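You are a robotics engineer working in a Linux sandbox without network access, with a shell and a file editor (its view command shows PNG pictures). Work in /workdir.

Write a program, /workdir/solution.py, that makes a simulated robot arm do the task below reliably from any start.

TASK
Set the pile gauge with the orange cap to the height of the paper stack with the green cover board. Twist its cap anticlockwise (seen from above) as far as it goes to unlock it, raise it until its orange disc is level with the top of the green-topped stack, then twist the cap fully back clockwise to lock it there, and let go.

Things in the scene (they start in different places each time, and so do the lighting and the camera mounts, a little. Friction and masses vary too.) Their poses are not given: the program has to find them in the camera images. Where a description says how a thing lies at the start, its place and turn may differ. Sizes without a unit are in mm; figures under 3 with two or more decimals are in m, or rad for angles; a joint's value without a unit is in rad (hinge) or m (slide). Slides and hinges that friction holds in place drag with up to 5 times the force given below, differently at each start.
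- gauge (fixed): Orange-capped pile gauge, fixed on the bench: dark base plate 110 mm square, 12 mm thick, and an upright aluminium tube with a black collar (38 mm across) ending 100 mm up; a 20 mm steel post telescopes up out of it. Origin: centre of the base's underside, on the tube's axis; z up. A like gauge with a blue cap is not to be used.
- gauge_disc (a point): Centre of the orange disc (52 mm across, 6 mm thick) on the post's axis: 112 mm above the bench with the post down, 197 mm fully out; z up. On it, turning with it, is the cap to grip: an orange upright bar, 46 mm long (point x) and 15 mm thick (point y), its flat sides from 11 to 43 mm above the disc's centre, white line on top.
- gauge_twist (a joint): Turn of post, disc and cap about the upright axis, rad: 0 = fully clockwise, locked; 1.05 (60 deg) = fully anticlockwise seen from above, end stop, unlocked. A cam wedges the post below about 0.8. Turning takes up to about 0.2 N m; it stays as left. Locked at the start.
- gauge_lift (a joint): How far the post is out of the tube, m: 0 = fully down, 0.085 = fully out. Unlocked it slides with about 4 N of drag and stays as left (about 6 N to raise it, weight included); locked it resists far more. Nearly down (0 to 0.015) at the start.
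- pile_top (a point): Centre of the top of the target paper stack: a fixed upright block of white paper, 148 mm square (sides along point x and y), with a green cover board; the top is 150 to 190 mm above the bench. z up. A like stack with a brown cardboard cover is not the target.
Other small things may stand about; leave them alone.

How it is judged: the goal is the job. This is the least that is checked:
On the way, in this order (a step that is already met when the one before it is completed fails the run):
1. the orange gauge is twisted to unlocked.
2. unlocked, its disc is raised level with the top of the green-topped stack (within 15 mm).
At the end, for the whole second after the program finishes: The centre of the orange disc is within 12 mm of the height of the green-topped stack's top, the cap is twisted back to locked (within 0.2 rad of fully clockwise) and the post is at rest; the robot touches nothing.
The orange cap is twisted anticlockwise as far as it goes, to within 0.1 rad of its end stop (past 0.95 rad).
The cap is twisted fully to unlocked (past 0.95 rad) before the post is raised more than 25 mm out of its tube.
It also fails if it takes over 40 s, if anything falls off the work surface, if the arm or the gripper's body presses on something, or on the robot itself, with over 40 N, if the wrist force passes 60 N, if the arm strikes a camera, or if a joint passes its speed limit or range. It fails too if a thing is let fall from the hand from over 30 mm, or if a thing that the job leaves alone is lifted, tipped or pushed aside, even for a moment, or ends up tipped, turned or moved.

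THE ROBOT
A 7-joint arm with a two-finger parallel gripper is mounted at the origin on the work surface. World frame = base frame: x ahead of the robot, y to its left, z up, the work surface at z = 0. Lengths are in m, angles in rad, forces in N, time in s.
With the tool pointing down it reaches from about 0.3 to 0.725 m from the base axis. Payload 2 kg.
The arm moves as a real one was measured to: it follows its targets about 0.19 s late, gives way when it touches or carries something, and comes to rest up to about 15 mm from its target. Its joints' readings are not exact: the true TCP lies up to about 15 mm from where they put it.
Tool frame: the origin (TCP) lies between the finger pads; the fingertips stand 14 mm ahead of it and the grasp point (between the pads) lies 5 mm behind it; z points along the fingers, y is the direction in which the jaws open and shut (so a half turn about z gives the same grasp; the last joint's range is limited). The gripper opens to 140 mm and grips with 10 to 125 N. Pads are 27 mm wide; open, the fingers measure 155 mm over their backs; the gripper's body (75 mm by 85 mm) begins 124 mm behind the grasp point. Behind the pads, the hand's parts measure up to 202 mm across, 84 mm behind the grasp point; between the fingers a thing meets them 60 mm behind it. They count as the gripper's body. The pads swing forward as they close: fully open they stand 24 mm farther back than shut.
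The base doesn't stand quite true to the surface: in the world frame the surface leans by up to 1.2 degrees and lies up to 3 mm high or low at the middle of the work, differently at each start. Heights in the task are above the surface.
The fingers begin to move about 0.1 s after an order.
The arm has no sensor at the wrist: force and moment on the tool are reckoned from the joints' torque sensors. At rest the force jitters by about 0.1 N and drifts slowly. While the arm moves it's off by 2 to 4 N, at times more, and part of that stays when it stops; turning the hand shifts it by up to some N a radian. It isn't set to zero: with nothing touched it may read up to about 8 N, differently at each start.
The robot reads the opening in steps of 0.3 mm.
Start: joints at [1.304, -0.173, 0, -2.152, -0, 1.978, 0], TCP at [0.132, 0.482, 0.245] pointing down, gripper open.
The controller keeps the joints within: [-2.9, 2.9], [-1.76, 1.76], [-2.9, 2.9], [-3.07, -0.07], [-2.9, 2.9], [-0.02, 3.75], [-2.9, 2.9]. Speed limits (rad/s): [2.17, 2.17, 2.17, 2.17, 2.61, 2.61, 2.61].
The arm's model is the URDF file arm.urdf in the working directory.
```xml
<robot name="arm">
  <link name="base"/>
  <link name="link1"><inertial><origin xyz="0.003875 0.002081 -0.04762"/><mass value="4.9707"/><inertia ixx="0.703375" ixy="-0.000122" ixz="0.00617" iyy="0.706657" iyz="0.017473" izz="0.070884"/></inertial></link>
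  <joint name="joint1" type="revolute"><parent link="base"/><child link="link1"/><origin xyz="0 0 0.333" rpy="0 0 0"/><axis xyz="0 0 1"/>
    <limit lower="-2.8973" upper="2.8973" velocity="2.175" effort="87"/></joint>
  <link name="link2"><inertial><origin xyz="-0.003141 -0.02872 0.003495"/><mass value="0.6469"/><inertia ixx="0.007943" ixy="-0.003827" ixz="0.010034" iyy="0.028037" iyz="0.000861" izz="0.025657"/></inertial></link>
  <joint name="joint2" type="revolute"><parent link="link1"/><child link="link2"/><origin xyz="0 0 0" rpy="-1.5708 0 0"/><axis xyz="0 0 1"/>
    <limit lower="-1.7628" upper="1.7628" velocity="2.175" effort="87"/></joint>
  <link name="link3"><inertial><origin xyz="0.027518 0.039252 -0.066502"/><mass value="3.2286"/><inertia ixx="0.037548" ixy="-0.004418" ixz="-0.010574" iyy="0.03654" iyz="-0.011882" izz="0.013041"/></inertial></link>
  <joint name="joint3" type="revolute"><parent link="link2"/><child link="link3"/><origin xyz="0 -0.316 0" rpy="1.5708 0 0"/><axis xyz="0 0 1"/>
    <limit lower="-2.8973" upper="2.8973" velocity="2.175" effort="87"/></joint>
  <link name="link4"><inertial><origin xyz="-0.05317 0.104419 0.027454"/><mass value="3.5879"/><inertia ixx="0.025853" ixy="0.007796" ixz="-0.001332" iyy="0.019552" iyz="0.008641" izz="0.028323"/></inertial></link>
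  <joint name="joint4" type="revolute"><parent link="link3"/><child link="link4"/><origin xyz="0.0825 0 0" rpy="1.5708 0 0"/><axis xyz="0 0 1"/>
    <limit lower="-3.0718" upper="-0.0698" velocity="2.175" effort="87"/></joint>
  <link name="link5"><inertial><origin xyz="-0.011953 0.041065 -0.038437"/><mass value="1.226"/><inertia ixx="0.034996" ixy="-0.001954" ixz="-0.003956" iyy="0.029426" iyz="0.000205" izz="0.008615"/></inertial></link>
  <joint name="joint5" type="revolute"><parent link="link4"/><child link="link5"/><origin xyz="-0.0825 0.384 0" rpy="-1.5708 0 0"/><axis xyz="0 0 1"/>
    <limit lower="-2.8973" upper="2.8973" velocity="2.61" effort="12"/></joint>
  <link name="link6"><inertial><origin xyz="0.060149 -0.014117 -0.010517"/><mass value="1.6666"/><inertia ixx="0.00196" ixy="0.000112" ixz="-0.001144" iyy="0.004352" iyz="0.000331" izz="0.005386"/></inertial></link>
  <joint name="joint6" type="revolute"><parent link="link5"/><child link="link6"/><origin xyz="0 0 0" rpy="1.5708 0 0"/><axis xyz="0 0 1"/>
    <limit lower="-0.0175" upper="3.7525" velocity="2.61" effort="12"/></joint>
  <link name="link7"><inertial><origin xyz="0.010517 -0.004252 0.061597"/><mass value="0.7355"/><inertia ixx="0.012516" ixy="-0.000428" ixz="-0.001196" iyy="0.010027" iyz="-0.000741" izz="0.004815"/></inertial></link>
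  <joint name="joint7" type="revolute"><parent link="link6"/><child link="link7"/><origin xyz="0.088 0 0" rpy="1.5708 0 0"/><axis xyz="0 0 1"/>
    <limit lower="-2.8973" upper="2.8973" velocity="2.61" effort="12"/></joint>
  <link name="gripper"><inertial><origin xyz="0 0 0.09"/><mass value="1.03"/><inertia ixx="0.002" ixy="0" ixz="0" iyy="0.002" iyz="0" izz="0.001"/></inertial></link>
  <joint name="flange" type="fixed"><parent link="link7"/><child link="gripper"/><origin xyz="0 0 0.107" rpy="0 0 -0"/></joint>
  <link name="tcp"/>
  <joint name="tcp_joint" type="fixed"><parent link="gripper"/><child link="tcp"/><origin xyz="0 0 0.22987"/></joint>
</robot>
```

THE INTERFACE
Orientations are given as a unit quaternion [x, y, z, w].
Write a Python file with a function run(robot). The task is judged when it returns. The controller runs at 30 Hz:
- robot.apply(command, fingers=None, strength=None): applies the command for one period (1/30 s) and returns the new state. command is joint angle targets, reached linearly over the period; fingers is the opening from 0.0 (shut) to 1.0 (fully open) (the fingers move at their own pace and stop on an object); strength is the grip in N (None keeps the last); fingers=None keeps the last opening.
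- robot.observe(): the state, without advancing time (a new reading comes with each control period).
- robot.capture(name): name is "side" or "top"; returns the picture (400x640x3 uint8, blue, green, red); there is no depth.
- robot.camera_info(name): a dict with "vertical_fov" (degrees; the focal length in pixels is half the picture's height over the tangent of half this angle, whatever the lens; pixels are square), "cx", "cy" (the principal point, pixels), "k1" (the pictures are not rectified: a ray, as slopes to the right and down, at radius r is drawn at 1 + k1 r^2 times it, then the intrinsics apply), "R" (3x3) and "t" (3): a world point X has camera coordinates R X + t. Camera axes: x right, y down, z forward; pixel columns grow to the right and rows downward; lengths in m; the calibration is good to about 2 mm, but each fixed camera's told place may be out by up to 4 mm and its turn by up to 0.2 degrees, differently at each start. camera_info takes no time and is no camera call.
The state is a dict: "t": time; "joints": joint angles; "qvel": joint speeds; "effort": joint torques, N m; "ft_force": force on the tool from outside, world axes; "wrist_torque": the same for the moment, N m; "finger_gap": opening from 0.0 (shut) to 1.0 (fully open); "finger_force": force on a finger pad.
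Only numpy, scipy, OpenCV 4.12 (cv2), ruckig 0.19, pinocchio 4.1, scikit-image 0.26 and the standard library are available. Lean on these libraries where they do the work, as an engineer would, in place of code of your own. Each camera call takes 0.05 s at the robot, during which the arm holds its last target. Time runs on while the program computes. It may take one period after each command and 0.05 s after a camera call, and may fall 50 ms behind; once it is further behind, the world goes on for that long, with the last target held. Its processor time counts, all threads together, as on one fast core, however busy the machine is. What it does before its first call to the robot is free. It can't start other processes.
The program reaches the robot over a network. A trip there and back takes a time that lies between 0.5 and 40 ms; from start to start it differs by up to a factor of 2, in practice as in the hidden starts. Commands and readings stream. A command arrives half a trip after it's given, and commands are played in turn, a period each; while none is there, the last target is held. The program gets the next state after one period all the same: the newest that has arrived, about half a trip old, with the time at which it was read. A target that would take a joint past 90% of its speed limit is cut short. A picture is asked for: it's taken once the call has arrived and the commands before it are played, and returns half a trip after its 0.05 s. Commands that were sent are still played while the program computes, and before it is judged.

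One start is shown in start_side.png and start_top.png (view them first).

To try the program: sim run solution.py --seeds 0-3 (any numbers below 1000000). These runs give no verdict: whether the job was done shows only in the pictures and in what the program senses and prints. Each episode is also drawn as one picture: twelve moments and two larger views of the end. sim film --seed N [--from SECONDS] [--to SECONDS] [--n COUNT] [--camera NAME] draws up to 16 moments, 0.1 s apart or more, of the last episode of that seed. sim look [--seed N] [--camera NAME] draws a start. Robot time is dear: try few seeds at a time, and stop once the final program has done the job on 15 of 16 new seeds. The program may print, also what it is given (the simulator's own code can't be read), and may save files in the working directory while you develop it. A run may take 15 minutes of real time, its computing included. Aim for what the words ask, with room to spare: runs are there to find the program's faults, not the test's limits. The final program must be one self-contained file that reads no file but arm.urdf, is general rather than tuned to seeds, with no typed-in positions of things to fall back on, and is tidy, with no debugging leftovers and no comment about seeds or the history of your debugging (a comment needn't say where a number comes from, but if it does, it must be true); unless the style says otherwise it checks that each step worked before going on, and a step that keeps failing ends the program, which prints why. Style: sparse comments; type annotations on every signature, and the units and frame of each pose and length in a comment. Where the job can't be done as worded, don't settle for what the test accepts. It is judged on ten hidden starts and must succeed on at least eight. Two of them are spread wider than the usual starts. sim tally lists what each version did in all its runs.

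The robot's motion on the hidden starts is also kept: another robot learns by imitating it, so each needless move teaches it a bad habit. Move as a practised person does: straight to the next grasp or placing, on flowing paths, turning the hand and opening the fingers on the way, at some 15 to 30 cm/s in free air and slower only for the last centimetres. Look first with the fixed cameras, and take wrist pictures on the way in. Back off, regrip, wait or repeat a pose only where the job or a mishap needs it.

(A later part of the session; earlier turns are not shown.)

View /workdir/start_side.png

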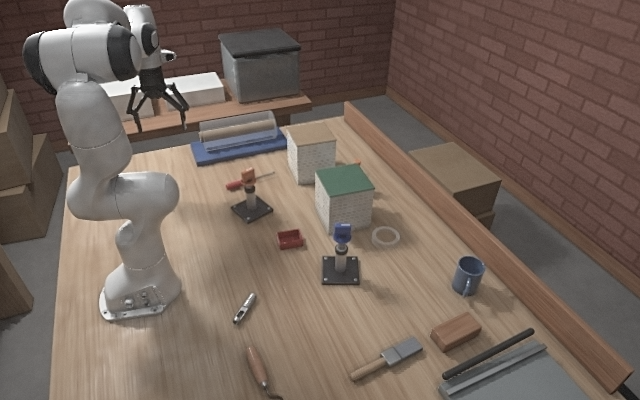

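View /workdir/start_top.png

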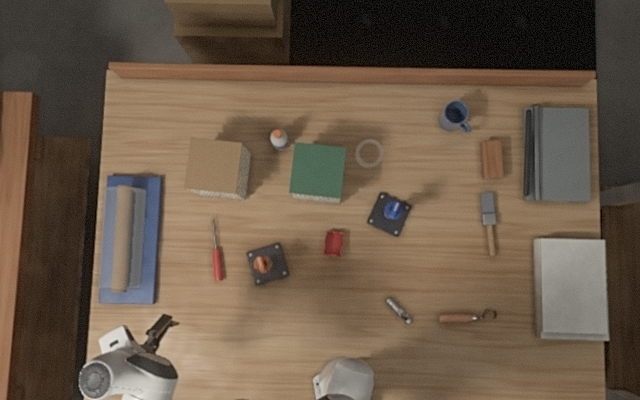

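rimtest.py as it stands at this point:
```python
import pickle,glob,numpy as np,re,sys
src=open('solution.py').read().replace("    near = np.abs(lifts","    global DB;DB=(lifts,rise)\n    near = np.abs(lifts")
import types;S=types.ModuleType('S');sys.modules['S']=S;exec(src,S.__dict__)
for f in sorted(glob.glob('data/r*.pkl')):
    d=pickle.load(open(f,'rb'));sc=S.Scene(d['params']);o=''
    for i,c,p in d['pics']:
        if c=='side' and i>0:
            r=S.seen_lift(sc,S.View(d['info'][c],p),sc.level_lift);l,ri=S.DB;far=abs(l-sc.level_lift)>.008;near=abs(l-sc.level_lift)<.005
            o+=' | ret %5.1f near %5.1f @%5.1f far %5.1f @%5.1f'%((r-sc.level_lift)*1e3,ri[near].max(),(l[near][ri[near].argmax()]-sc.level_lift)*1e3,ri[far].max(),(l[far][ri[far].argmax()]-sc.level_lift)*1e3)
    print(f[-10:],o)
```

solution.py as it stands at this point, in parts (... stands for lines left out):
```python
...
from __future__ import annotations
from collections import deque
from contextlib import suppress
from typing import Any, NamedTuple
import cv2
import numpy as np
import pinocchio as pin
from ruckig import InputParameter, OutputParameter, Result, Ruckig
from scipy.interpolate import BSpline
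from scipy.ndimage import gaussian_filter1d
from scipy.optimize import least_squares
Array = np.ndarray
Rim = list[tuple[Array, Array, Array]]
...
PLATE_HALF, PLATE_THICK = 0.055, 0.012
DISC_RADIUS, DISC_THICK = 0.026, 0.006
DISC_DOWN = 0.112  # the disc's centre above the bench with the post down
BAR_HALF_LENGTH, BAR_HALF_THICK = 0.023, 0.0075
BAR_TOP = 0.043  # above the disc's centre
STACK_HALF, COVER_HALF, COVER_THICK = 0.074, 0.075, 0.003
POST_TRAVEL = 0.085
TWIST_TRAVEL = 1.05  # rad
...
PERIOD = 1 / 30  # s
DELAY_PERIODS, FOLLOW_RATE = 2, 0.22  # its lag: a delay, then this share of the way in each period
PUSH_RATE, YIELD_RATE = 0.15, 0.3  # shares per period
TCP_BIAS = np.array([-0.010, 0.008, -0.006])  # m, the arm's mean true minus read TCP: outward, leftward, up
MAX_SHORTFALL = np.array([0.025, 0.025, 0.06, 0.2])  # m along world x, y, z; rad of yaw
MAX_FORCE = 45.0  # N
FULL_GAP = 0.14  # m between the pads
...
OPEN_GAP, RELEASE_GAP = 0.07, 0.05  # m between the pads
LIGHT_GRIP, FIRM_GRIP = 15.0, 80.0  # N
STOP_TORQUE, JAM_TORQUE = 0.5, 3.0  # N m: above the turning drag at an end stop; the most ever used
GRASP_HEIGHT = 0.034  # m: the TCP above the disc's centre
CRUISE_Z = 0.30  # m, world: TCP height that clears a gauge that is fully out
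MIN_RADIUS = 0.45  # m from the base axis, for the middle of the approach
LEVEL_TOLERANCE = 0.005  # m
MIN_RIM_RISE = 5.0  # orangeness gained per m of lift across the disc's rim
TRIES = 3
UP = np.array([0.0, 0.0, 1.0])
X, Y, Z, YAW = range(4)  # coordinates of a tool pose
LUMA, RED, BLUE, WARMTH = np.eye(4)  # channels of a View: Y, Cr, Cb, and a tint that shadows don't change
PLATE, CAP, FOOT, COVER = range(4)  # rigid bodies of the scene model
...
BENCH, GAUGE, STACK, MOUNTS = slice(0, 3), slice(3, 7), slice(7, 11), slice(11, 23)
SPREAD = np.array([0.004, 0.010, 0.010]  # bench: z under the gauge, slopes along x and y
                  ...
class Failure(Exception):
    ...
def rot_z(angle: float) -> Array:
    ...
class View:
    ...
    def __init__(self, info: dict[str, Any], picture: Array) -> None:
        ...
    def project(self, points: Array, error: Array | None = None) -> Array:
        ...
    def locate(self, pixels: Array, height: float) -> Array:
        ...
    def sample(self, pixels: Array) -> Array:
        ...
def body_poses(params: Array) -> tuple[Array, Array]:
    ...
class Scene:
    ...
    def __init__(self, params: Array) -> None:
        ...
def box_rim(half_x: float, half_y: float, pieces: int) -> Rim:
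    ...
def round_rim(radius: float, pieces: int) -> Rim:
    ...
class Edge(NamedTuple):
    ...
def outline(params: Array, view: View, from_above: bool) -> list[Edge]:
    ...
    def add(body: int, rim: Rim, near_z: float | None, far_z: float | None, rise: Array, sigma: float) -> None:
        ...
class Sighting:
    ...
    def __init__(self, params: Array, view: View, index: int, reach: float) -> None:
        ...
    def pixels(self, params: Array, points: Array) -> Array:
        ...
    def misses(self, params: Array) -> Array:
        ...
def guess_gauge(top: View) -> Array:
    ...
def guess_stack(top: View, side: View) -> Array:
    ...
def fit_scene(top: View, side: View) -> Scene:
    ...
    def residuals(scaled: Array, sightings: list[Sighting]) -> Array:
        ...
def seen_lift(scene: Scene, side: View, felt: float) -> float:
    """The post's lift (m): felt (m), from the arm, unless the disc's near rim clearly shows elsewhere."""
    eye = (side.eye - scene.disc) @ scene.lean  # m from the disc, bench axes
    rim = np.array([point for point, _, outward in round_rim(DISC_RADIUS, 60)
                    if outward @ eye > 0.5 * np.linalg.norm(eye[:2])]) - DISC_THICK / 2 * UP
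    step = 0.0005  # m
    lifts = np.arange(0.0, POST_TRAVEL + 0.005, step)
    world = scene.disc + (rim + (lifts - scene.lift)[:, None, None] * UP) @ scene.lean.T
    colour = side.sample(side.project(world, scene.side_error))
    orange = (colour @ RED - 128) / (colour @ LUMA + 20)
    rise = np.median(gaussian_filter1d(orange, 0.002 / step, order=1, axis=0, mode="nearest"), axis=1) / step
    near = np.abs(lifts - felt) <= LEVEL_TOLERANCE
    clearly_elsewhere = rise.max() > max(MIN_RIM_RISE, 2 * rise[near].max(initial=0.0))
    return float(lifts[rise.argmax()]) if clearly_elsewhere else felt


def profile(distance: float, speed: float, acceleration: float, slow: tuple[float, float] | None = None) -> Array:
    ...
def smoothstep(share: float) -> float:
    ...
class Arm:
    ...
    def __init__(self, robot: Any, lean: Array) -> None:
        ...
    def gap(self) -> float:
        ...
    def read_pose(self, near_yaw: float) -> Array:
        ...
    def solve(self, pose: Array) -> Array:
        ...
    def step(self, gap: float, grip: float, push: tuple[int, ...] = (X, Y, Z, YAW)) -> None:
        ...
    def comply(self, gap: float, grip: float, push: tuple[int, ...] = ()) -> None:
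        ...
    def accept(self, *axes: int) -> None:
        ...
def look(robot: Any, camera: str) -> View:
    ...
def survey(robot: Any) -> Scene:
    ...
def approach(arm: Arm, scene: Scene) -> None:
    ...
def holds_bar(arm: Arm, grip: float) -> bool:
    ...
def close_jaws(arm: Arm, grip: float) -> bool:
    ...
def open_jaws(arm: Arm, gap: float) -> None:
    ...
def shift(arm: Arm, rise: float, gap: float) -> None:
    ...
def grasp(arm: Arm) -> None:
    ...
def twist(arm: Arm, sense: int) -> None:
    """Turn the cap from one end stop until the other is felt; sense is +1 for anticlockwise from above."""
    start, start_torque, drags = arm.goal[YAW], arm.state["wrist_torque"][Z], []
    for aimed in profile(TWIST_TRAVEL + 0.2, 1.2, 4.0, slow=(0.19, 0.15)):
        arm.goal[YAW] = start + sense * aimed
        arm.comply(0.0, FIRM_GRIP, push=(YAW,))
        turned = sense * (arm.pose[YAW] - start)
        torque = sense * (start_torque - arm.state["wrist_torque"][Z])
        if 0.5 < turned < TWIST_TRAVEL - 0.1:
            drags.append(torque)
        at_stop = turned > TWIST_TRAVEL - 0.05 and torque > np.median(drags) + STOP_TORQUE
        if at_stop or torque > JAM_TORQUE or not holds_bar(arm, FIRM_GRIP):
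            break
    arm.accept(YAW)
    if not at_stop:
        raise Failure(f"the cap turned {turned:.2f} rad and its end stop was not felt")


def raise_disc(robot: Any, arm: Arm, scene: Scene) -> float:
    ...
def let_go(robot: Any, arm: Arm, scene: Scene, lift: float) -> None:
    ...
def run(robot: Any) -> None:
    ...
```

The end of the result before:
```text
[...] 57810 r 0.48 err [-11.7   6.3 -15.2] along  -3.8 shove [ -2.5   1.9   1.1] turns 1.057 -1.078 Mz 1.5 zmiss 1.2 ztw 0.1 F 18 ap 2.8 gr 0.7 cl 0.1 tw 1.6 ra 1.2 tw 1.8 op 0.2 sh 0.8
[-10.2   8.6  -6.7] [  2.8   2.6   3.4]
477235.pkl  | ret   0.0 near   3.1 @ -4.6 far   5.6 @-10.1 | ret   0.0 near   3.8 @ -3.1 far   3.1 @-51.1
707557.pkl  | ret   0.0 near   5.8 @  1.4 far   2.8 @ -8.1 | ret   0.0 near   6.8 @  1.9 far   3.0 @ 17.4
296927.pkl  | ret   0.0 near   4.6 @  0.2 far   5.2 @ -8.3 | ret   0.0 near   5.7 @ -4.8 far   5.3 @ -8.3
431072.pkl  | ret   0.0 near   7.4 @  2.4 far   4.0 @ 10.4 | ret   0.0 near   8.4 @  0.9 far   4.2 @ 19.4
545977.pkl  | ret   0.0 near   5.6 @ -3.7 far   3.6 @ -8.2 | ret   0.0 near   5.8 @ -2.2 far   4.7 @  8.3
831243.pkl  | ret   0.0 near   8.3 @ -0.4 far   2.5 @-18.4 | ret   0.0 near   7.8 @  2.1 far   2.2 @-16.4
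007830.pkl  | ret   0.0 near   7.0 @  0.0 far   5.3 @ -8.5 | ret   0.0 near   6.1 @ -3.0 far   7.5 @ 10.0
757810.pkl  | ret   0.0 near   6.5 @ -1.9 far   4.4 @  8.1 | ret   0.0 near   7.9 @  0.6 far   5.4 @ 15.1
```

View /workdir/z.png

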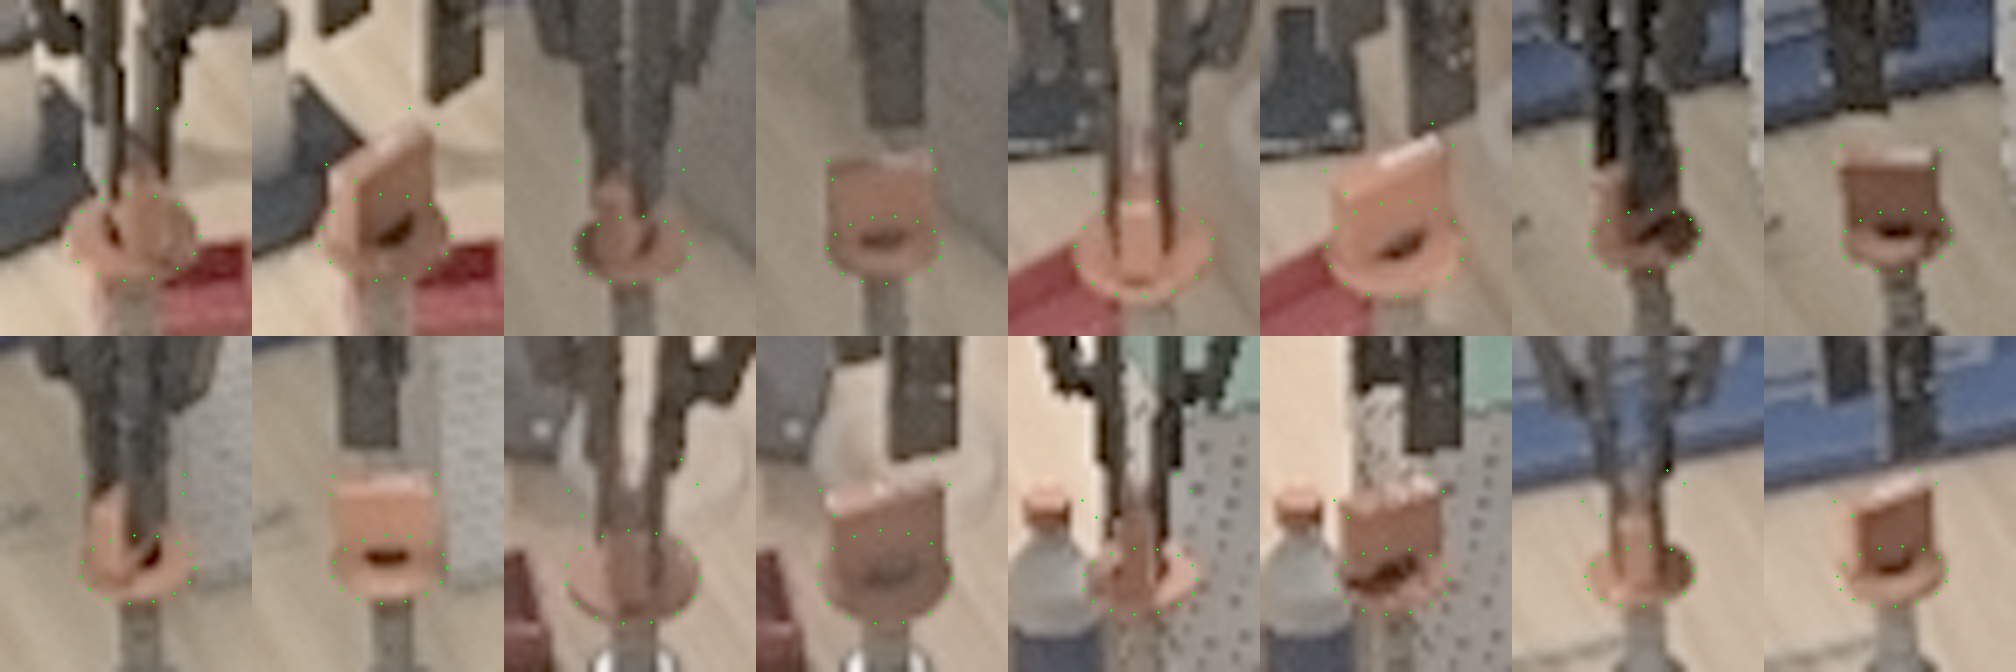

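```bash
cd /workdir; cat > tq.py <<'E'
import pickle,glob,numpy as np
for f in sorted(glob.glob('data/r*.pkl'))[-8:]:
    L=pickle.load(open(f,'rb'))['log'];i0=[i for i,l in enumerate(L) if l['tag']=='twist'];k=[j for j in range(1,len(i0)) if i0[j]-i0[j-1]>1][0]
    if f[-9:-4] not in('96927','07830','31072'):continue
    for a,b in((i0[0],i0[k-1]),(i0[k],i0[-1])):
        print(f[-9:-4],b-a);I=list(range(a,b-10,4))+list(range(b-10,b+8))
        for n,g in(('yaw',lambda l:l['pose'][3]-L[i0[0]]['pose'][3]),('Mz ',lambda l:l['wrist_torque'][2]),('e7 ',lambda l:l['effort'][6])):print(n,*['%5.2f'%g(L[i])+('|' if i==b else '') for i in I])
E
python tq.py
sed -i 's|orange = (colour @ RED - 128) / (colour @ LUMA + 20)|orange = np.minimum(colour @ RED - 128, 1.4 * (128 - colour @ BLUE)) / (colour @ LUMA + 20)|' solution.py; python rimtest.py
```

```text
96927 41
yaw  0.00 -0.00  0.00  0.04  0.15  0.31  0.48  0.65  0.77  0.81  0.85  0.89  0.92  0.95  0.97  1.00  1.02  1.03  1.04|  1.04  1.04  1.04  1.05  1.05  1.05  1.05
Mz  -0.96 -0.97 -1.04 -1.29 -1.59 -1.62 -1.71 -1.52 -1.16 -1.27 -1.29 -1.39 -1.24 -1.25 -1.34 -1.37 -1.53 -1.86 -2.17| -2.40 -2.48 -2.55 -2.58 -2.58 -2.57 -2.57
e7  -0.55 -0.65 -1.48 -1.85 -1.96 -2.04 -2.04 -1.87 -1.50 -1.54 -1.60 -1.72 -1.56 -1.53 -1.63 -1.69 -1.82 -2.01 -2.37| -2.68 -2.87 -2.87 -2.94 -2.63 -2.37 -2.18
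96927 39
yaw  1.03  1.03  1.02  0.99  0.88  0.73  0.56  0.39  0.35  0.31  0.27  0.23  0.19  0.15  0.12  0.09  0.07  0.04  0.02|  0.01 -0.00 -0.01 -0.02 -0.03 -0.03 -0.03
Mz  -1.53 -1.52 -1.15 -0.73 -1.13 -1.09 -1.08 -0.98 -1.09 -0.99 -0.98 -0.99 -0.66 -0.59 -0.63 -0.49 -0.40 -0.18 -0.15| -0.15 -0.22 -0.23 -0.24 -0.35 -0.29 -0.27
e7  -1.13 -1.12 -0.78 -0.20 -0.68 -0.75 -0.78 -0.61 -0.80 -0.60 -0.66 -0.73 -0.38 -0.34 -0.38 -0.20 -0.14  0.09  0.17|  0.16  0.04  0.12  0.11 -0.04 -0.05 -0.22
31072 44
yaw  0.00  0.00  0.00  0.05  0.17  0.32  0.49  0.65  0.81  0.89  0.92  0.95  0.97  1.00  1.02  1.03  1.04  1.05  1.06  1.06|  1.06  1.07  1.07  1.07  1.07  1.07  1.07
Mz  -0.14 -0.14 -0.16 -0.17 -0.12 -0.04 -0.04 -0.15 -0.09 -0.10 -0.06 -0.06 -0.08 -0.06 -0.04 -0.06 -0.05 -0.20 -0.50 -0.63| -0.71 -0.77 -0.82 -0.85 -0.85 -0.84 -0.83
e7  -0.15 -0.10 -0.63 -0.63 -0.60 -0.44 -0.50 -0.51 -0.41 -0.44 -0.40 -0.40 -0.41 -0.38 -0.42 -0.47 -0.38 -0.50 -0.86 -1.06| -1.17 -1.22 -1.27 -1.23 -1.05 -0.86 -0.70
31072 48
yaw  1.06  1.06  1.05  1.01  0.90  0.75  0.58  0.41  0.25  0.11  0.07  0.05  0.03  0.02  0.01  0.00 -0.01 -0.01 -0.01 -0.01 -0.02| -0.02 -0.02 -0.02 -0.02 -0.03 -0.03 -0.03
Mz  -0.45 -0.43 -0.09  0.17  0.20  0.19  0.16  0.09  0.12  0.12  0.13  0.13  0.13  0.11  0.11  0.10  0.12  0.40  0.53  0.61  0.67|  0.75  0.82  0.87  0.30 -0.03  0.00  0.02
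e7  -0.03 -0.08  0.29  0.71  0.60  0.54  0.54  0.41  0.44  0.42  0.47  0.50  0.44  0.52  0.51  0.52  0.51  0.78  0.92  1.02  1.11|  1.19  1.27  1.36  1.04  0.28  0.31  0.35
07830 50
yaw  0.00 -0.00  0.01  0.06  0.17  0.33  0.49  0.65  0.81  0.95  1.03  1.04  1.05  1.06  1.06  1.06  1.06  1.06  1.06  1.07  1.07|  1.07  1.07  1.08  1.08  1.08  1.08  1.08
Mz  -0.29 -0.28 -0.38 -0.66 -0.53 -0.75 -1.06 -1.11 -0.90 -0.50 -0.49 -0.58 -0.89 -1.21 -1.26 -1.33 -1.39 -1.40 -1.44 -1.52 -1.65| -1.67 -1.81 -1.92 -2.00 -2.02 -2.02 -1.98
e7  -0.48 -0.59 -0.87 -1.17 -0.92 -1.06 -1.41 -1.41 -1.22 -0.79 -0.81 -0.88 -1.09 -1.53 -1.60 -1.72 -1.82 -1.81 -1.83 -1.88 -2.04| -2.03 -2.16 -2.35 -2.30 -2.11 -1.78 -1.52
07830 49
yaw  1.06  1.06  1.05  1.02  0.92  0.77  0.59  0.42  0.26  0.12  0.06  0.04  0.03  0.02  0.01  0.00 -0.00 -0.01 -0.01 -0.02 -0.02| -0.02 -0.02 -0.02 -0.02 -0.03 -0.03 -0.04
Mz  -1.14 -1.18 -0.88 -0.01  0.01  0.44  0.46  0.07  0.37  0.62  0.48  0.33  0.18  0.34  0.55  0.54  0.61  0.64  0.66  0.83  0.91|  0.97  1.06  1.15  0.49  0.10  0.05  0.08
e7  -0.71 -0.79 -0.50  0.49  0.39  0.78  0.74  0.38  0.65  0.93  0.75  0.60  0.52  0.64  0.95  0.91  0.98  1.02  1.01  1.22  1.36|  1.39  1.40  1.51  1.25  0.49  0.33  0.41
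926503.pkl  | ret   0.0 near   8.0 @ -4.1 far   4.2 @ -8.1 | ret   0.0 near   7.5 @ -0.1 far   3.1 @ -8.1
846008.pkl  | ret   0.0 near   7.9 @  1.3 far   3.0 @-29.2 | ret   0.0 near   6.3 @  0.8 far   9.3 @ 20.8
044159.pkl  | ret   0.0 near   5.7 @ -1.8 far   4.1 @ -8.3 | ret   0.0 near   6.2 @  1.2 far   3.1 @ -8.3
819323.pkl  | ret   0.0 near   7.6 @  0.4 far   4.5 @-10.1 | ret   0.0 near   7.4 @  0.4 far   4.6 @ 17.4
909672.pkl  | ret   0.0 near   9.5 @  2.4 far   2.7 @  8.4 | ret   0.0 near   7.6 @  3.4 far   4.7 @  8.4
230621.pkl  | ret   0.0 near   6.7 @  3.2 far   3.4 @  8.2 | ret   0.0 near   7.2 @  4.7 far   7.3 @ 10.2
694852.pkl  | ret   0.0 near   8.5 @ -0.9 far   2.9 @ -8.4 | ret   0.0 near   9.9 @  0.1 far   3.0 @ 21.1
767186.pkl  | ret   0.0 near   4.8 @ -1.8 far   3.3 @ -8.3 | ret   0.0 near   4.9 @  0.7 far   3.5 @ -8.3
041044.pkl  | ret   0.0 near  10.3 @ -1.6 far   3.2 @ -8.1 | ret   0.0 near   8.5 @ -1.1 far   2.5 @ -8.1
274337.pkl 
488120.pkl  | ret   0.0 near   9.4 @ -0.0 far   2.3 @ -8.0 | ret   0.0 near   8.0 @  5.0 far   6.9 @ 16.0
309814.pkl  | ret -20.1 near   0.3 @ -0.6 far   7.4 @-20.1 | ret   0.0 near   5.5 @ -1.6 far   3.3 @ -8.1 | ret   0.0 near   4.7 @  3.9 far   2.4 @-26.6
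788881.pkl  | ret   0.0 near   5.6 @ -2.1 far   4.2 @ -8.1 | ret   0.0 near   6.5 @ -2.1 far   3.6 @ -8.1
477235.pkl  | ret   0.0 near   3.1 @ -4.6 far   5.6 @-10.1 | ret   0.0 near   3.8 @ -3.1 far   3.3 @ -8.1
707557.pkl  | ret   0.0 near   5.8 @  1.4 far   2.8 @ -8.1 | ret   0.0 near   6.8 @  1.9 far   3.0 @ 17.4
296927.pkl  | ret   0.0 near   4.6 @  4.7 far   5.6 @-11.3 | ret   0.0 near   5.7 @ -4.8 far   5.7 @ -8.8
431072.pkl  | ret   0.0 near   7.4 @  2.4 far   4.0 @ 10.4 | ret   0.0 near   8.4 @  0.9 far   4.2 @ 19.4
545977.pkl  | ret   0.0 near   5.6 @ -3.7 far   3.6 @ -8.2 | ret   0.0 near   5.8 @ -2.2 far   4.7 @  8.3
831243.pkl  | ret   0.0 near   8.3 @ -0.4 far   2.5 @-18.4 | ret   0.0 near   7.8 @  2.1 far   2.2 @-16.4
007830.pkl  | ret   0.0 near   7.0 @  0.0 far   5.3 @ -8.5 | ret   0.0 near   6.1 @ -3.0 far   7.5 @ 10.0
757810.pkl  | ret   0.0 near   6.5 @ -1.9 far   4.4 @  8.1 | ret   0.0 near   7.9 @  0.6 far   5.4 @ 15.1
```

```bash
cd /workdir; python - <<'E'
s=open('solution.py').read()
s=s.replace("np.minimum(colour @ RED - 128, 1.4 * (128 - colour @ BLUE)) /","(colour @ RED - 128) /").replace("2 * rise[near]","3.5 * rise[near]")
s=s.replace("""    start, start_torque, drags = arm.goal[YAW], arm.state["wrist_torque"][Z], []
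""","""    start, start_torque = arm.goal[YAW], arm.state["wrist_torque"][Z]
    drags, recent = [], deque(maxlen=4)
""")
s=s.replace("""        at_stop = turned > TWIST_TRAVEL - 0.05 and torque > np.median(drags) + STOP_TORQUE
""","""        recent.append(turned)
        stalled = turned > TWIST_TRAVEL - 0.05 and turned - recent[0] < 0.012
        at_stop = stalled and torque > np.median(drags) + STOP_TORQUE
""")
open('solution.py','w').write(s)
E
cat solution.py tap.py > dev.py; sim run dev.py --seeds 200-207 | grep -v -e drawn -e printed -e data/; python st.py 8; python rimtest.py | tail -8
```

View /workdir/z.png

```text
seed 200: ran (11.16 s, 0.09 s of it while the program computed)
  peaks (forces smoothed over 0.04 s; joint_speed as a share of its limit): {'wrist_N': 15.37, 'joint_speed': 0.49}
    Gauge locked at 157 mm.
seed 201: ran (10.63 s, 0.13 s of it while the program computed)
  peaks (forces smoothed over 0.04 s; joint_speed as a share of its limit): {'wrist_N': 15.24, 'joint_speed': 0.49}
    Gauge locked at 171 mm.
seed 202: ran (11.12 s, 0.12 s of it while the program computed)
  peaks (forces smoothed over 0.04 s; joint_speed as a share of its limit): {'wrist_N': 7.67, 'joint_speed': 0.48}
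    Gauge locked at 182 mm.
seed 203: ran (10.9 s, 0.17 s of it while the program computed)
  peaks (forces smoothed over 0.04 s; joint_speed as a share of its limit): {'wrist_N': 15.6, 'joint_speed': 0.49}
    Gauge locked at 154 mm.
seed 204: ran (10.92 s, 0.11 s of it while the program computed)
  peaks (forces smoothed over 0.04 s; joint_speed as a share of its limit): {'wrist_N': 11.01, 'joint_speed': 0.49}
    Gauge locked at 151 mm.
seed 205: ran (10.71 s, 0.17 s of it while the program computed)
  peaks (forces smoothed over 0.04 s; joint_speed as a share of its limit): {'wrist_N': 8.41, 'joint_speed': 0.49}
    Gauge locked at 175 mm.
seed 206: ran (11.29 s, 0.15 s of it while the program computed)
  peaks (forces smoothed over 0.04 s; joint_speed as a share of its limit): {'wrist_N': 15.84, 'joint_speed': 0.49}
    Gauge locked at 187 mm.
seed 207: ran (11.06 s, 0.1 s of it while the program computed)
  peaks (forces smoothed over 0.04 s; joint_speed as a share of its limit): {'wrist_N': 15.59, 'joint_speed': 0.49}
    Gauge locked at 175 mm.
8 run
23315 r 0.49 err [ -5.6   8.2 -18.0] along   1.7 shove [ -2.1  -2.2   1.5] turns 1.060 -1.081 Mz 1.3 zmiss 1.4 ztw 0.1 F 16 ap 2.7 gr 0.7 cl 0.1 tw 1.5 ra 1.2 tw 1.7 op 0.2 sh 0.8
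47502 r 0.54 err [ -7.7  12.4  -3.2] along  -4.4 shove [ -2.6  -4.7   2.1] turns 1.064 -1.075 Mz 1.3 zmiss 1.4 ztw 0.1 F 19 ap 3.0 gr 0.7 cl 0.1 tw 1.5 ra 1.2 tw 1.7 op 0.2 sh 0.8
64640 r 0.47 err [ -8.8  11.7  -4.2] along   0.1 shove [ -1.1  -3.6   1.9] turns 1.057 -1.077 Mz 1.1 zmiss 0.1 ztw -0.0 F 10 ap 3.3 gr 0.7 cl 0.1 tw 1.5 ra 1.2 tw 1.7 op 0.2 sh 0.8
97140 r 0.45 err [-10.4   5.4  -2.7] along  -1.9 shove [ -3.1   2.2   0.8] turns 1.058 -1.080 Mz 1.1 zmiss 0.7 ztw 0.1 F 20 ap 3.2 gr 0.7 cl 0.1 tw 1.5 ra 1.2 tw 1.8 op 0.2 sh 0.8
85361 r 0.43 err [ -8.0   3.9  -5.7] along   1.8 shove [ -2.2   2.3   0.6] turns 1.060 -1.072 Mz 1.3 zmiss 1.2 ztw 0.1 F 14 ap 3.2 gr 0.7 cl 0.1 tw 1.5 ra 1.1 tw 1.6 op 0.2 sh 0.8
93908 r 0.51 err [ -8.3   9.2  -4.2] along  -1.6 shove [ -1.7  -2.2   0.7] turns 1.061 -1.074 Mz 1.4 zmiss 0.6 ztw -0.0 F 9 ap 2.8 gr 0.7 cl 0.1 tw 1.5 ra 1.2 tw 1.7 op 0.2 sh 0.8
75140 r 0.48 err [-10.1   5.8  -3.0] along  -1.5 shove [ -2.2   1.8   1.7] turns 1.057 -1.073 Mz 1.4 zmiss 0.5 ztw 0.1 F 17 ap 3.4 gr 0.7 cl 0.1 tw 1.5 ra 1.3 tw 1.6 op 0.2 sh 0.8
43940 r 0.48 err [ -9.4  12.4 -17.0] along  -0.5 shove [ -0.4  -4.3   2.0] turns 1.061 -1.074 Mz 1.3 zmiss 1.6 ztw 0.1 F 20 ap 3.2 gr 0.7 cl 0.1 tw 1.5 ra 1.2 tw 1.7 op 0.2 sh 0.8
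[ -8.6   8.6  -7.3] [  1.4   3.1   6.0]
523315.pkl  | ret   0.0 near   4.2 @ -5.0 far   4.3 @  8.0 | ret   0.0 near   5.0 @ -0.5 far   3.1 @ 17.0
447502.pkl  | ret   0.0 near   6.9 @  2.3 far   5.0 @  8.3 | ret   0.0 near   8.8 @  4.3 far   6.9 @ 15.8
564640.pkl  | ret   0.0 near  13.5 @ -0.4 far   2.3 @ -8.4 | ret   0.0 near  11.9 @  2.1 far   4.0 @  8.1
797140.pkl  | ret   0.0 near  10.1 @  0.4 far   2.5 @  8.4 | ret   0.0 near   9.7 @  1.9 far   6.9 @ 17.4
685361.pkl  | ret   0.0 near  10.0 @  1.6 far   2.4 @ -8.4 | ret   0.0 near  10.1 @  3.1 far   4.6 @ 12.6
893908.pkl  | ret   0.0 near   9.9 @ -2.1 far   4.3 @ -8.1 | ret   0.0 near   8.9 @ -0.6 far   6.2 @ 11.9
975140.pkl  | ret   0.0 near   9.8 @  2.8 far   3.2 @  8.3 | ret   0.0 near   9.9 @  3.3 far   1.9 @  8.3
143940.pkl  | ret   0.0 near   5.9 @ -4.5 far   5.4 @ -8.0 | ret   0.0 near   8.2 @ -1.0 far   5.0 @ 14.5
```

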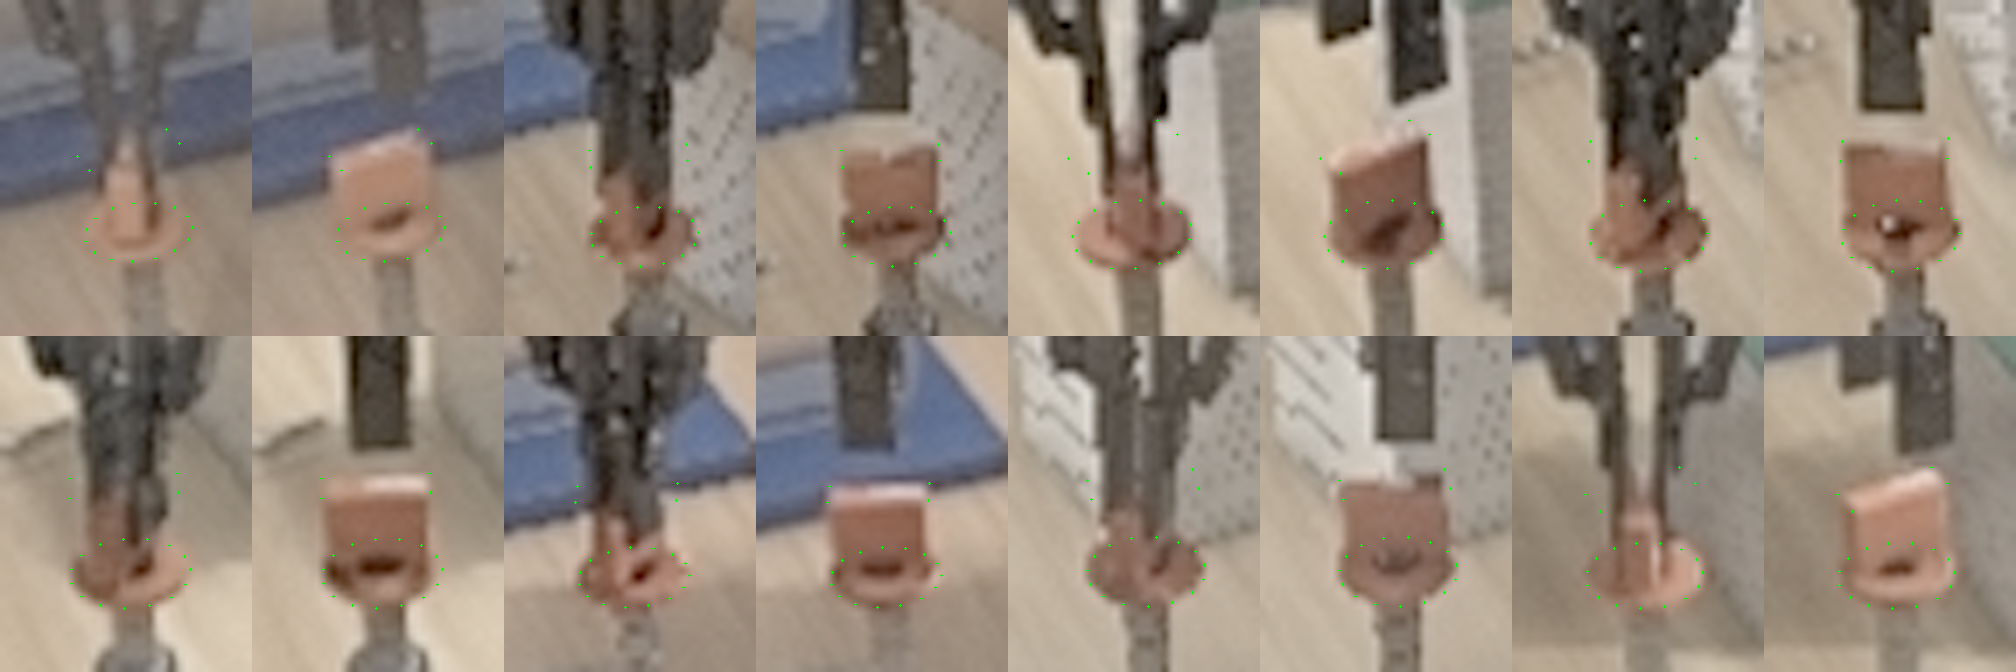

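```bash
cd /workdir; sim run solution.py --seeds 208-215 | grep -v -e printed; cat > ck.py <<'E'
import pickle,glob,numpy as np,cv2
import solution as S
o=[]
for f in sorted(glob.glob('data/r*.pkl'))[-16:]:
    d=pickle.load(open(f,'rb'));p=d['params'];R,O=S.body_poses(p);s=d['pics'][1][2];v=S.View(d['info']['side'],s)
    c=v.project((O[2]+O[3])/2).astype(int);im=cv2.resize(s[c[1]-48:c[1]+48,c[0]-48:c[0]+48],None,fx=4,fy=4,interpolation=cv2.INTER_CUBIC)
    for e in S.outline(p,v,False):
        if e.body>1:cv2.circle(im,tuple(((v.project(O[e.body]+R[e.body]@e.point,p[17:])-c+48.5)*4).astype(int)),1,(0,255,255),-1)
    o.append(im)
    A=np.array([l['pose'] for l in d['log'] if l['tag']=='approach']);sp=np.linalg.norm(A[3:,:3]-A[:-3,:3],axis=1)*10
    far=(np.linalg.norm(A[:,:2]-A[-1,:2],axis=1)>.07)&(np.linalg.norm(A[:,:2]-A[0,:2],axis=1)>.12)
    print('lift %.1f h %.1f tilt %.2f vmax %.2f zmin %.3f'%(p[6]*1e3,p[10]*1e3,np.degrees(np.hypot(*p[1:3])),sp.max(),A[far,2].min()))
cv2.imwrite('z.png',np.vstack([np.hstack(o[i:i+4]) for i in range(0,16,4)]))
E
python ck.py
```

View /workdir/z.png

```text
seed 208: ran (12.23 s, 0.05 s of it while the program computed)
  peaks (forces smoothed over 0.04 s; joint_speed as a share of its limit): {'wrist_N': 15.71, 'joint_speed': 0.49}
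    Gauge locked at 177 mm.
seed 209: ran (12.31 s, 0.07 s of it while the program computed)
  peaks (forces smoothed over 0.04 s; joint_speed as a share of its limit): {'wrist_N': 9.45, 'joint_speed': 0.49}
    Gauge locked at 190 mm.
seed 210: ran (12.17 s)
  peaks (forces smoothed over 0.04 s; joint_speed as a share of its limit): {'wrist_N': 9.13, 'joint_speed': 0.49}
    Gauge locked at 190 mm.
seed 211: ran (12.37 s, 0.07 s of it while the program computed)
  peaks (forces smoothed over 0.04 s; joint_speed as a share of its limit): {'wrist_N': 14.65, 'joint_speed': 0.49}
    Gauge locked at 154 mm.
seed 212: ran (12.3 s, 0.07 s of it while the program computed)
  peaks (forces smoothed over 0.04 s; joint_speed as a share of its limit): {'wrist_N': 15.77, 'joint_speed': 0.49}
    Gauge locked at 190 mm.
seed 213: ran (11.89 s, 0.06 s of it while the program computed)
  peaks (forces smoothed over 0.04 s; joint_speed as a share of its limit): {'wrist_N': 13.22, 'joint_speed': 0.49}
    Gauge locked at 183 mm.
seed 214: ran (10.53 s, 0.05 s of it while the program computed)
  peaks (forces smoothed over 0.04 s; joint_speed as a share of its limit): {'wrist_N': 11.64, 'joint_speed': 0.49}
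    Gauge locked at 157 mm.
seed 215: ran (10.95 s, 0.07 s of it while the program computed)
  peaks (forces smoothed over 0.04 s; joint_speed as a share of its limit): {'wrist_N': 15.4, 'joint_speed': 0.49}
    Gauge locked at 160 mm.
seed 208 drawn, picture: /workdir/pics/film_56_208.png
seed 209 drawn, picture: /workdir/pics/film_56_209.png
seed 210 drawn, picture: /workdir/pics/film_56_210.png
seed 211 drawn, picture: /workdir/pics/film_56_211.png
seed 212 drawn, picture: /workdir/pics/film_56_212.png
seed 213 drawn, picture: /workdir/pics/film_56_213.png
seed 214 drawn, picture: /workdir/pics/film_56_214.png
seed 215 drawn, picture: /workdir/pics/film_56_215.png
8 run
lift 1.6 h 180.6 tilt 0.70 vmax 0.33 zmin 0.297
lift 1.5 h 164.1 tilt 0.88 vmax 0.31 zmin 0.297
lift 5.3 h 178.3 tilt 1.16 vmax 0.33 zmin 0.297
lift 5.5 h 160.6 tilt 0.80 vmax 0.32 zmin 0.298
lift 3.0 h 170.7 tilt 0.95 vmax 0.32 zmin 0.298
lift 5.6 h 152.4 tilt 0.87 vmax 0.32 zmin 0.294
lift 8.1 h 181.5 tilt 0.38 vmax 0.31 zmin 0.298
lift 2.6 h 156.4 tilt 0.85 vmax 0.31 zmin 0.299
lift 1.5 h 171.5 tilt 0.64 vmax 0.32 zmin 0.299
lift 0.2 h 154.2 tilt 0.64 vmax 0.32 zmin 0.298
lift 6.3 h 181.9 tilt 0.06 vmax 0.32 zmin 0.298
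lift 4.7 h 156.6 tilt 1.11 vmax 0.33 zmin 0.298
lift 1.7 h 150.9 tilt 0.19 vmax 0.32 zmin 0.297
lift 1.9 h 174.6 tilt 0.52 vmax 0.32 zmin 0.297
lift 6.3 h 187.2 tilt 0.43 vmax 0.32 zmin 0.298
lift 12.4 h 175.0 tilt 0.90 vmax 0.31 zmin 0.298
```

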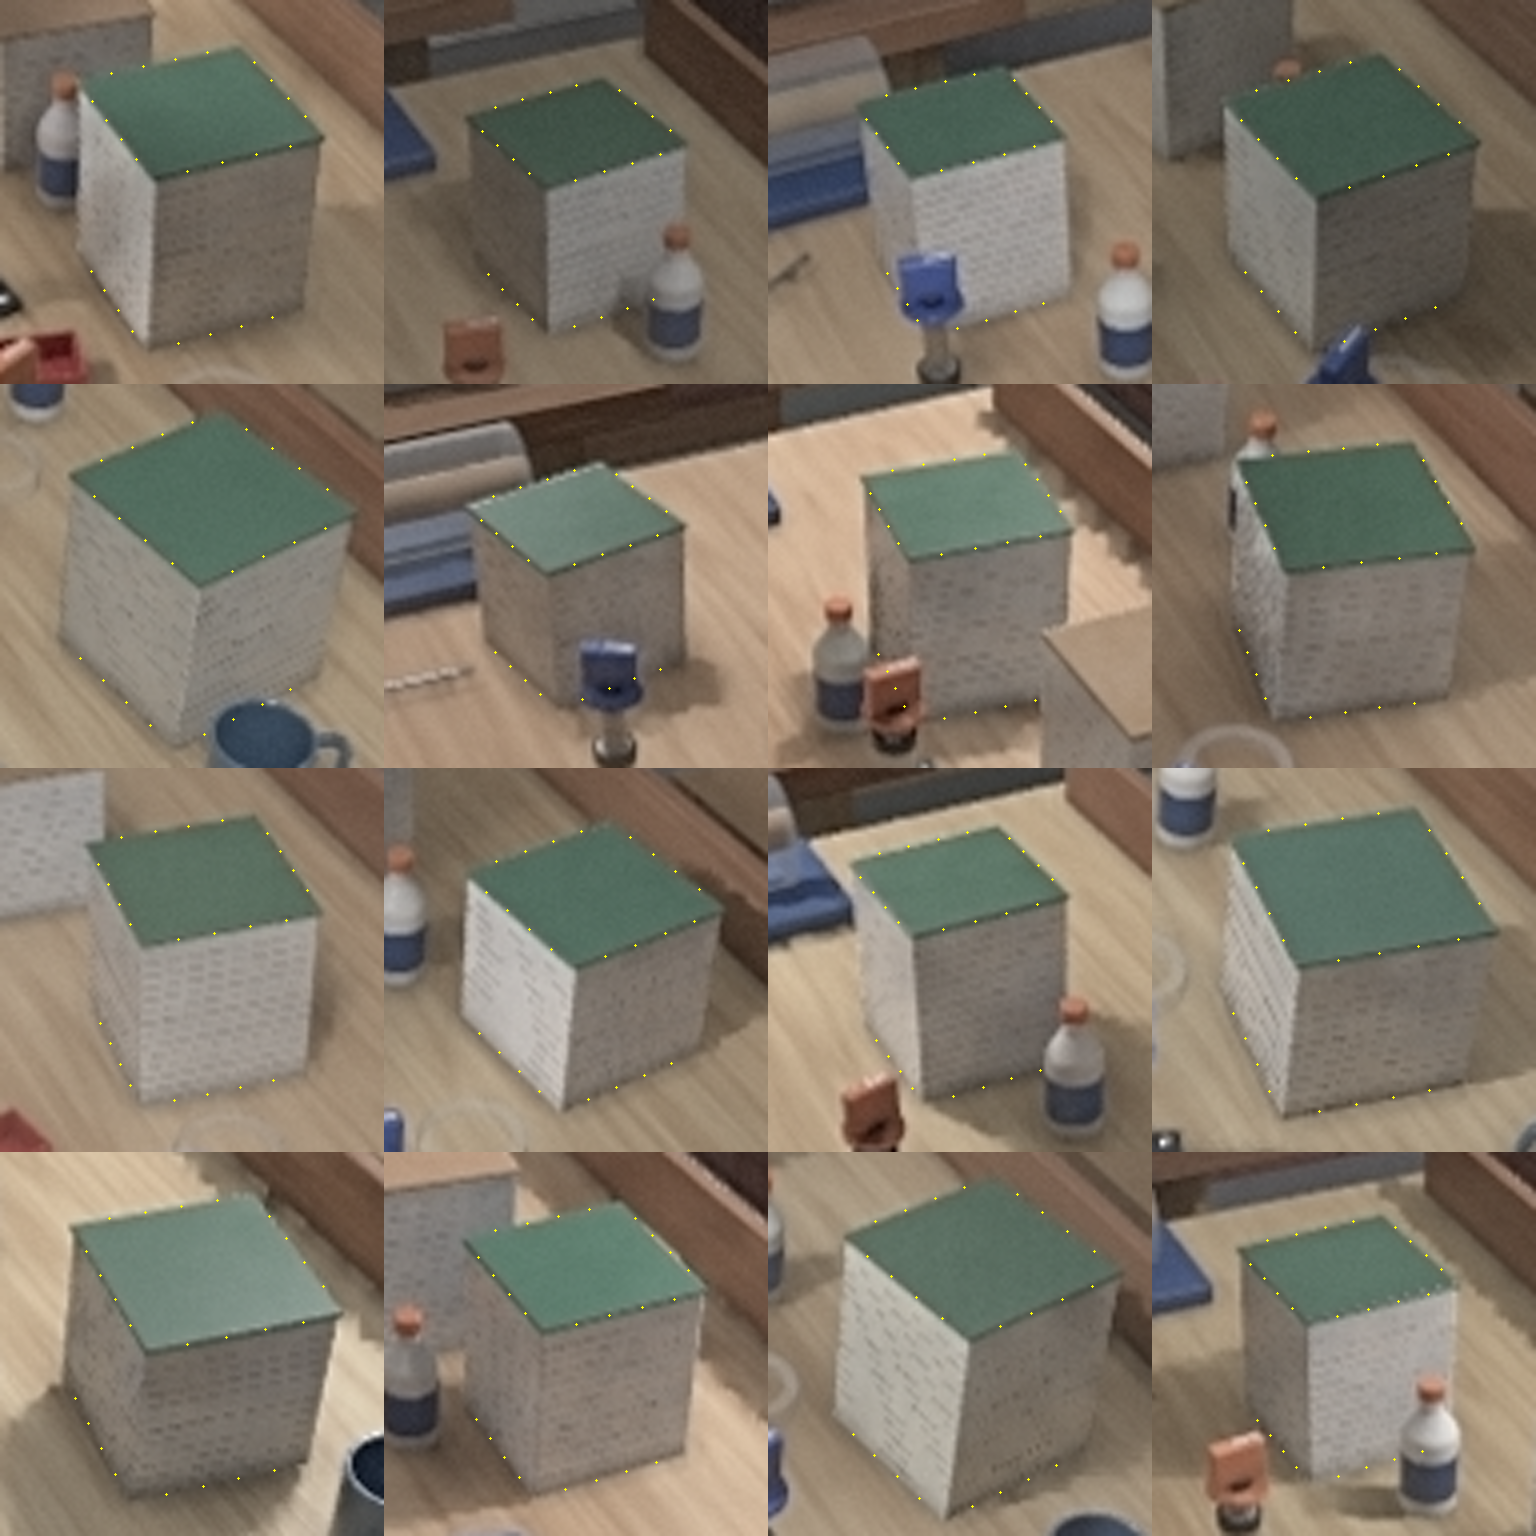

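```bash
cd /workdir; python - <<'E'
import cv2,numpy as np
o=[cv2.imread(f'pics/film_56_{s}.png')[675:,600:][130:400,150:450] for s in range(208,216)]
o=[cv2.resize(i,None,fx=1.6,fy=1.6,interpolation=cv2.INTER_CUBIC) for i in o]
cv2.imwrite('z.png',np.vstack([np.hstack(o[:4]),np.hstack(o[4:])]))
E
mkdir -p dev && mv common.py ck.py dev.py f?.py grab.py hv.py lag.py mont.py motion.py pl.py pp.py probe*.py rimtest.py rl.py sol_a.py st.py stress.py tap.py tq.py tv.py vision.py z.py z2.py m_*.png z_*.png z2.png data dev/; grep -nE "DBG|LOG|seed|pickle" solution.py; awk 'length>120' solution.py; sim tally solution.py; ls
```

View /workdir/z.png

```text
version 1, grab.py: 2 runs, on seeds 0-1; peak wrist force 0 N, highest fall 0 mm, largest shift of a thing to be left alone 0 mm
version 2, grab.py: 14 runs, on seeds 2-15; peak wrist force 0 N, highest fall 0 mm, largest shift of a thing to be left alone 0 mm
version 3, probe.py: 3 runs, on seeds 0-2; peak wrist force 13 N, highest fall 0 mm, largest shift of a thing to be left alone 0 mm
version 4, dev.py: 3 runs, on seeds 1-3; peak wrist force 16 N, highest fall 0 mm, largest shift of a thing to be left alone 0 mm
version 5, dev.py: 6 runs, on seeds 4-9; peak wrist force 16 N, highest fall 0 mm, largest shift of a thing to be left alone 0 mm
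version 6, f1.py: 1 runs, on seeds 20; peak wrist force 50 N, highest fall 0 mm, largest shift of a thing to be left alone 0 mm
version 7, f2.py: 1 runs, on seeds 21; peak wrist force 16 N, highest fall 0 mm, largest shift of a thing to be left alone 0 mm
version 8, f3.py: 1 runs, on seeds 22; peak wrist force 15 N, highest fall 0 mm, largest shift of a thing to be left alone 0 mm
version 9, f1.py: 1 runs, on seeds 20; peak wrist force 9 N, highest fall 0 mm, largest shift of a thing to be left alone 0 mm
version 10, dev.py: 8 runs, on seeds 100-107; peak wrist force 16 N, highest fall 0 mm, largest shift of a thing to be left alone 0 mm
version 11, dev.py: 8 runs, on seeds 200-207; peak wrist force 16 N, highest fall 0 mm, largest shift of a thing to be left alone 0 mm
version 12, solution.py as it stands: 8 runs, on seeds 208-215; peak wrist force 16 N, highest fall 0 mm, largest shift of a thing to be left alone 0 mm
arm.urdf
dev
pics
solution.py
start_side.png
start_top.png
z.png
```

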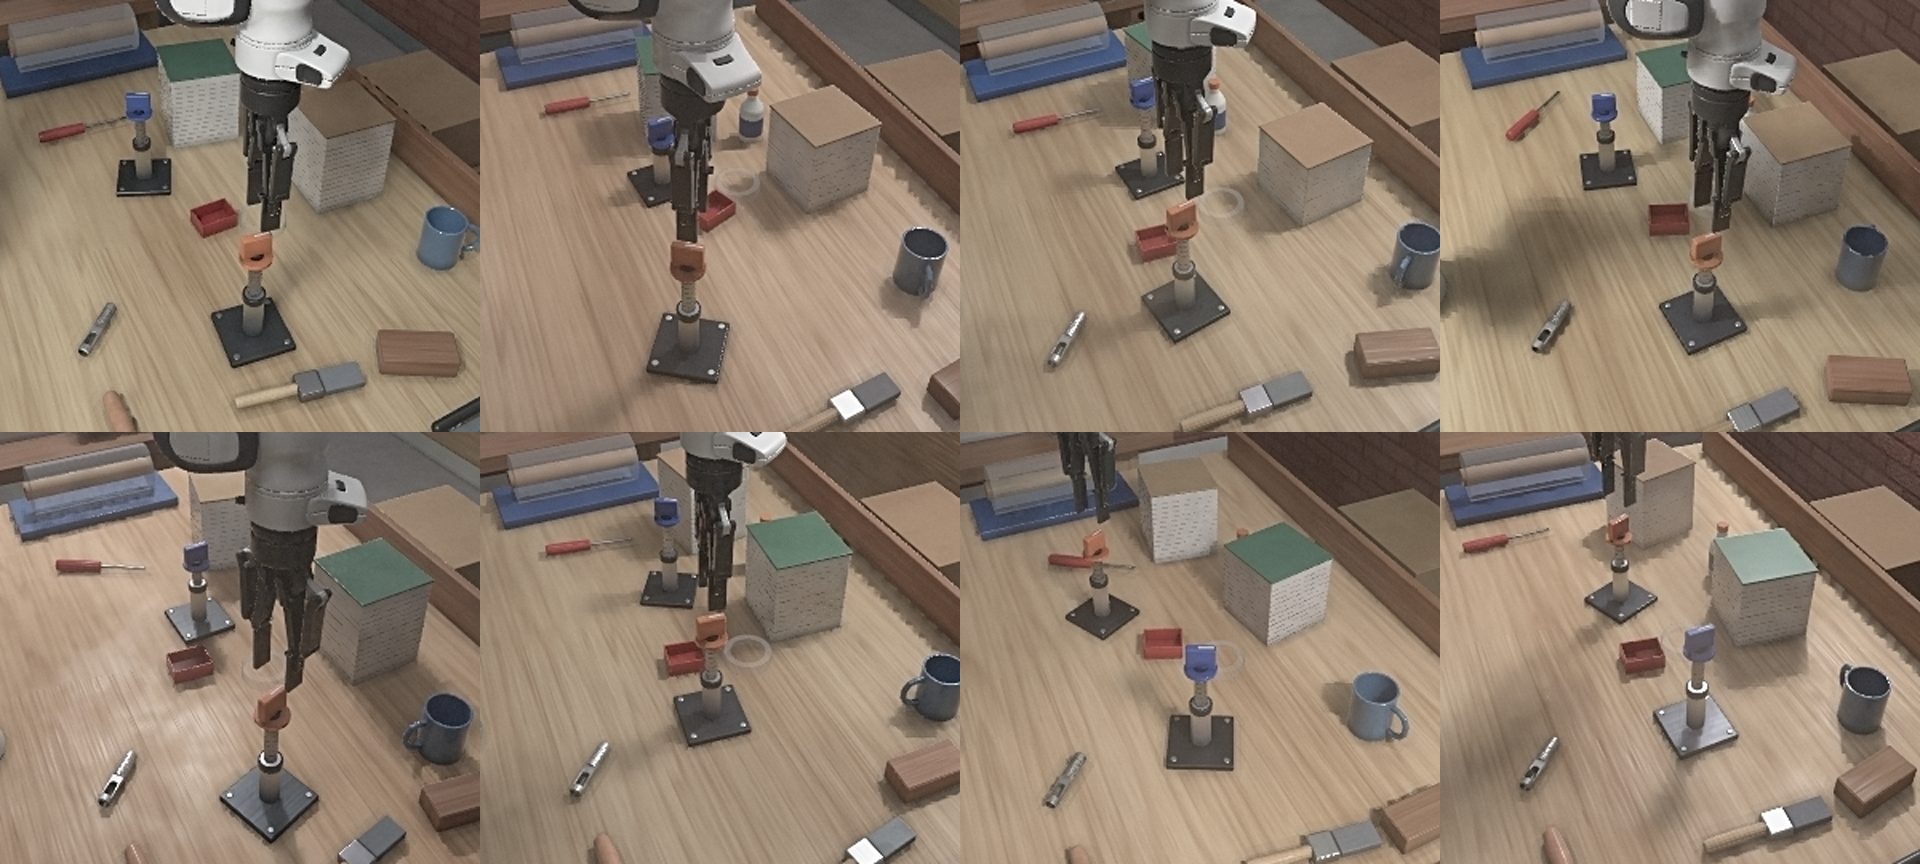

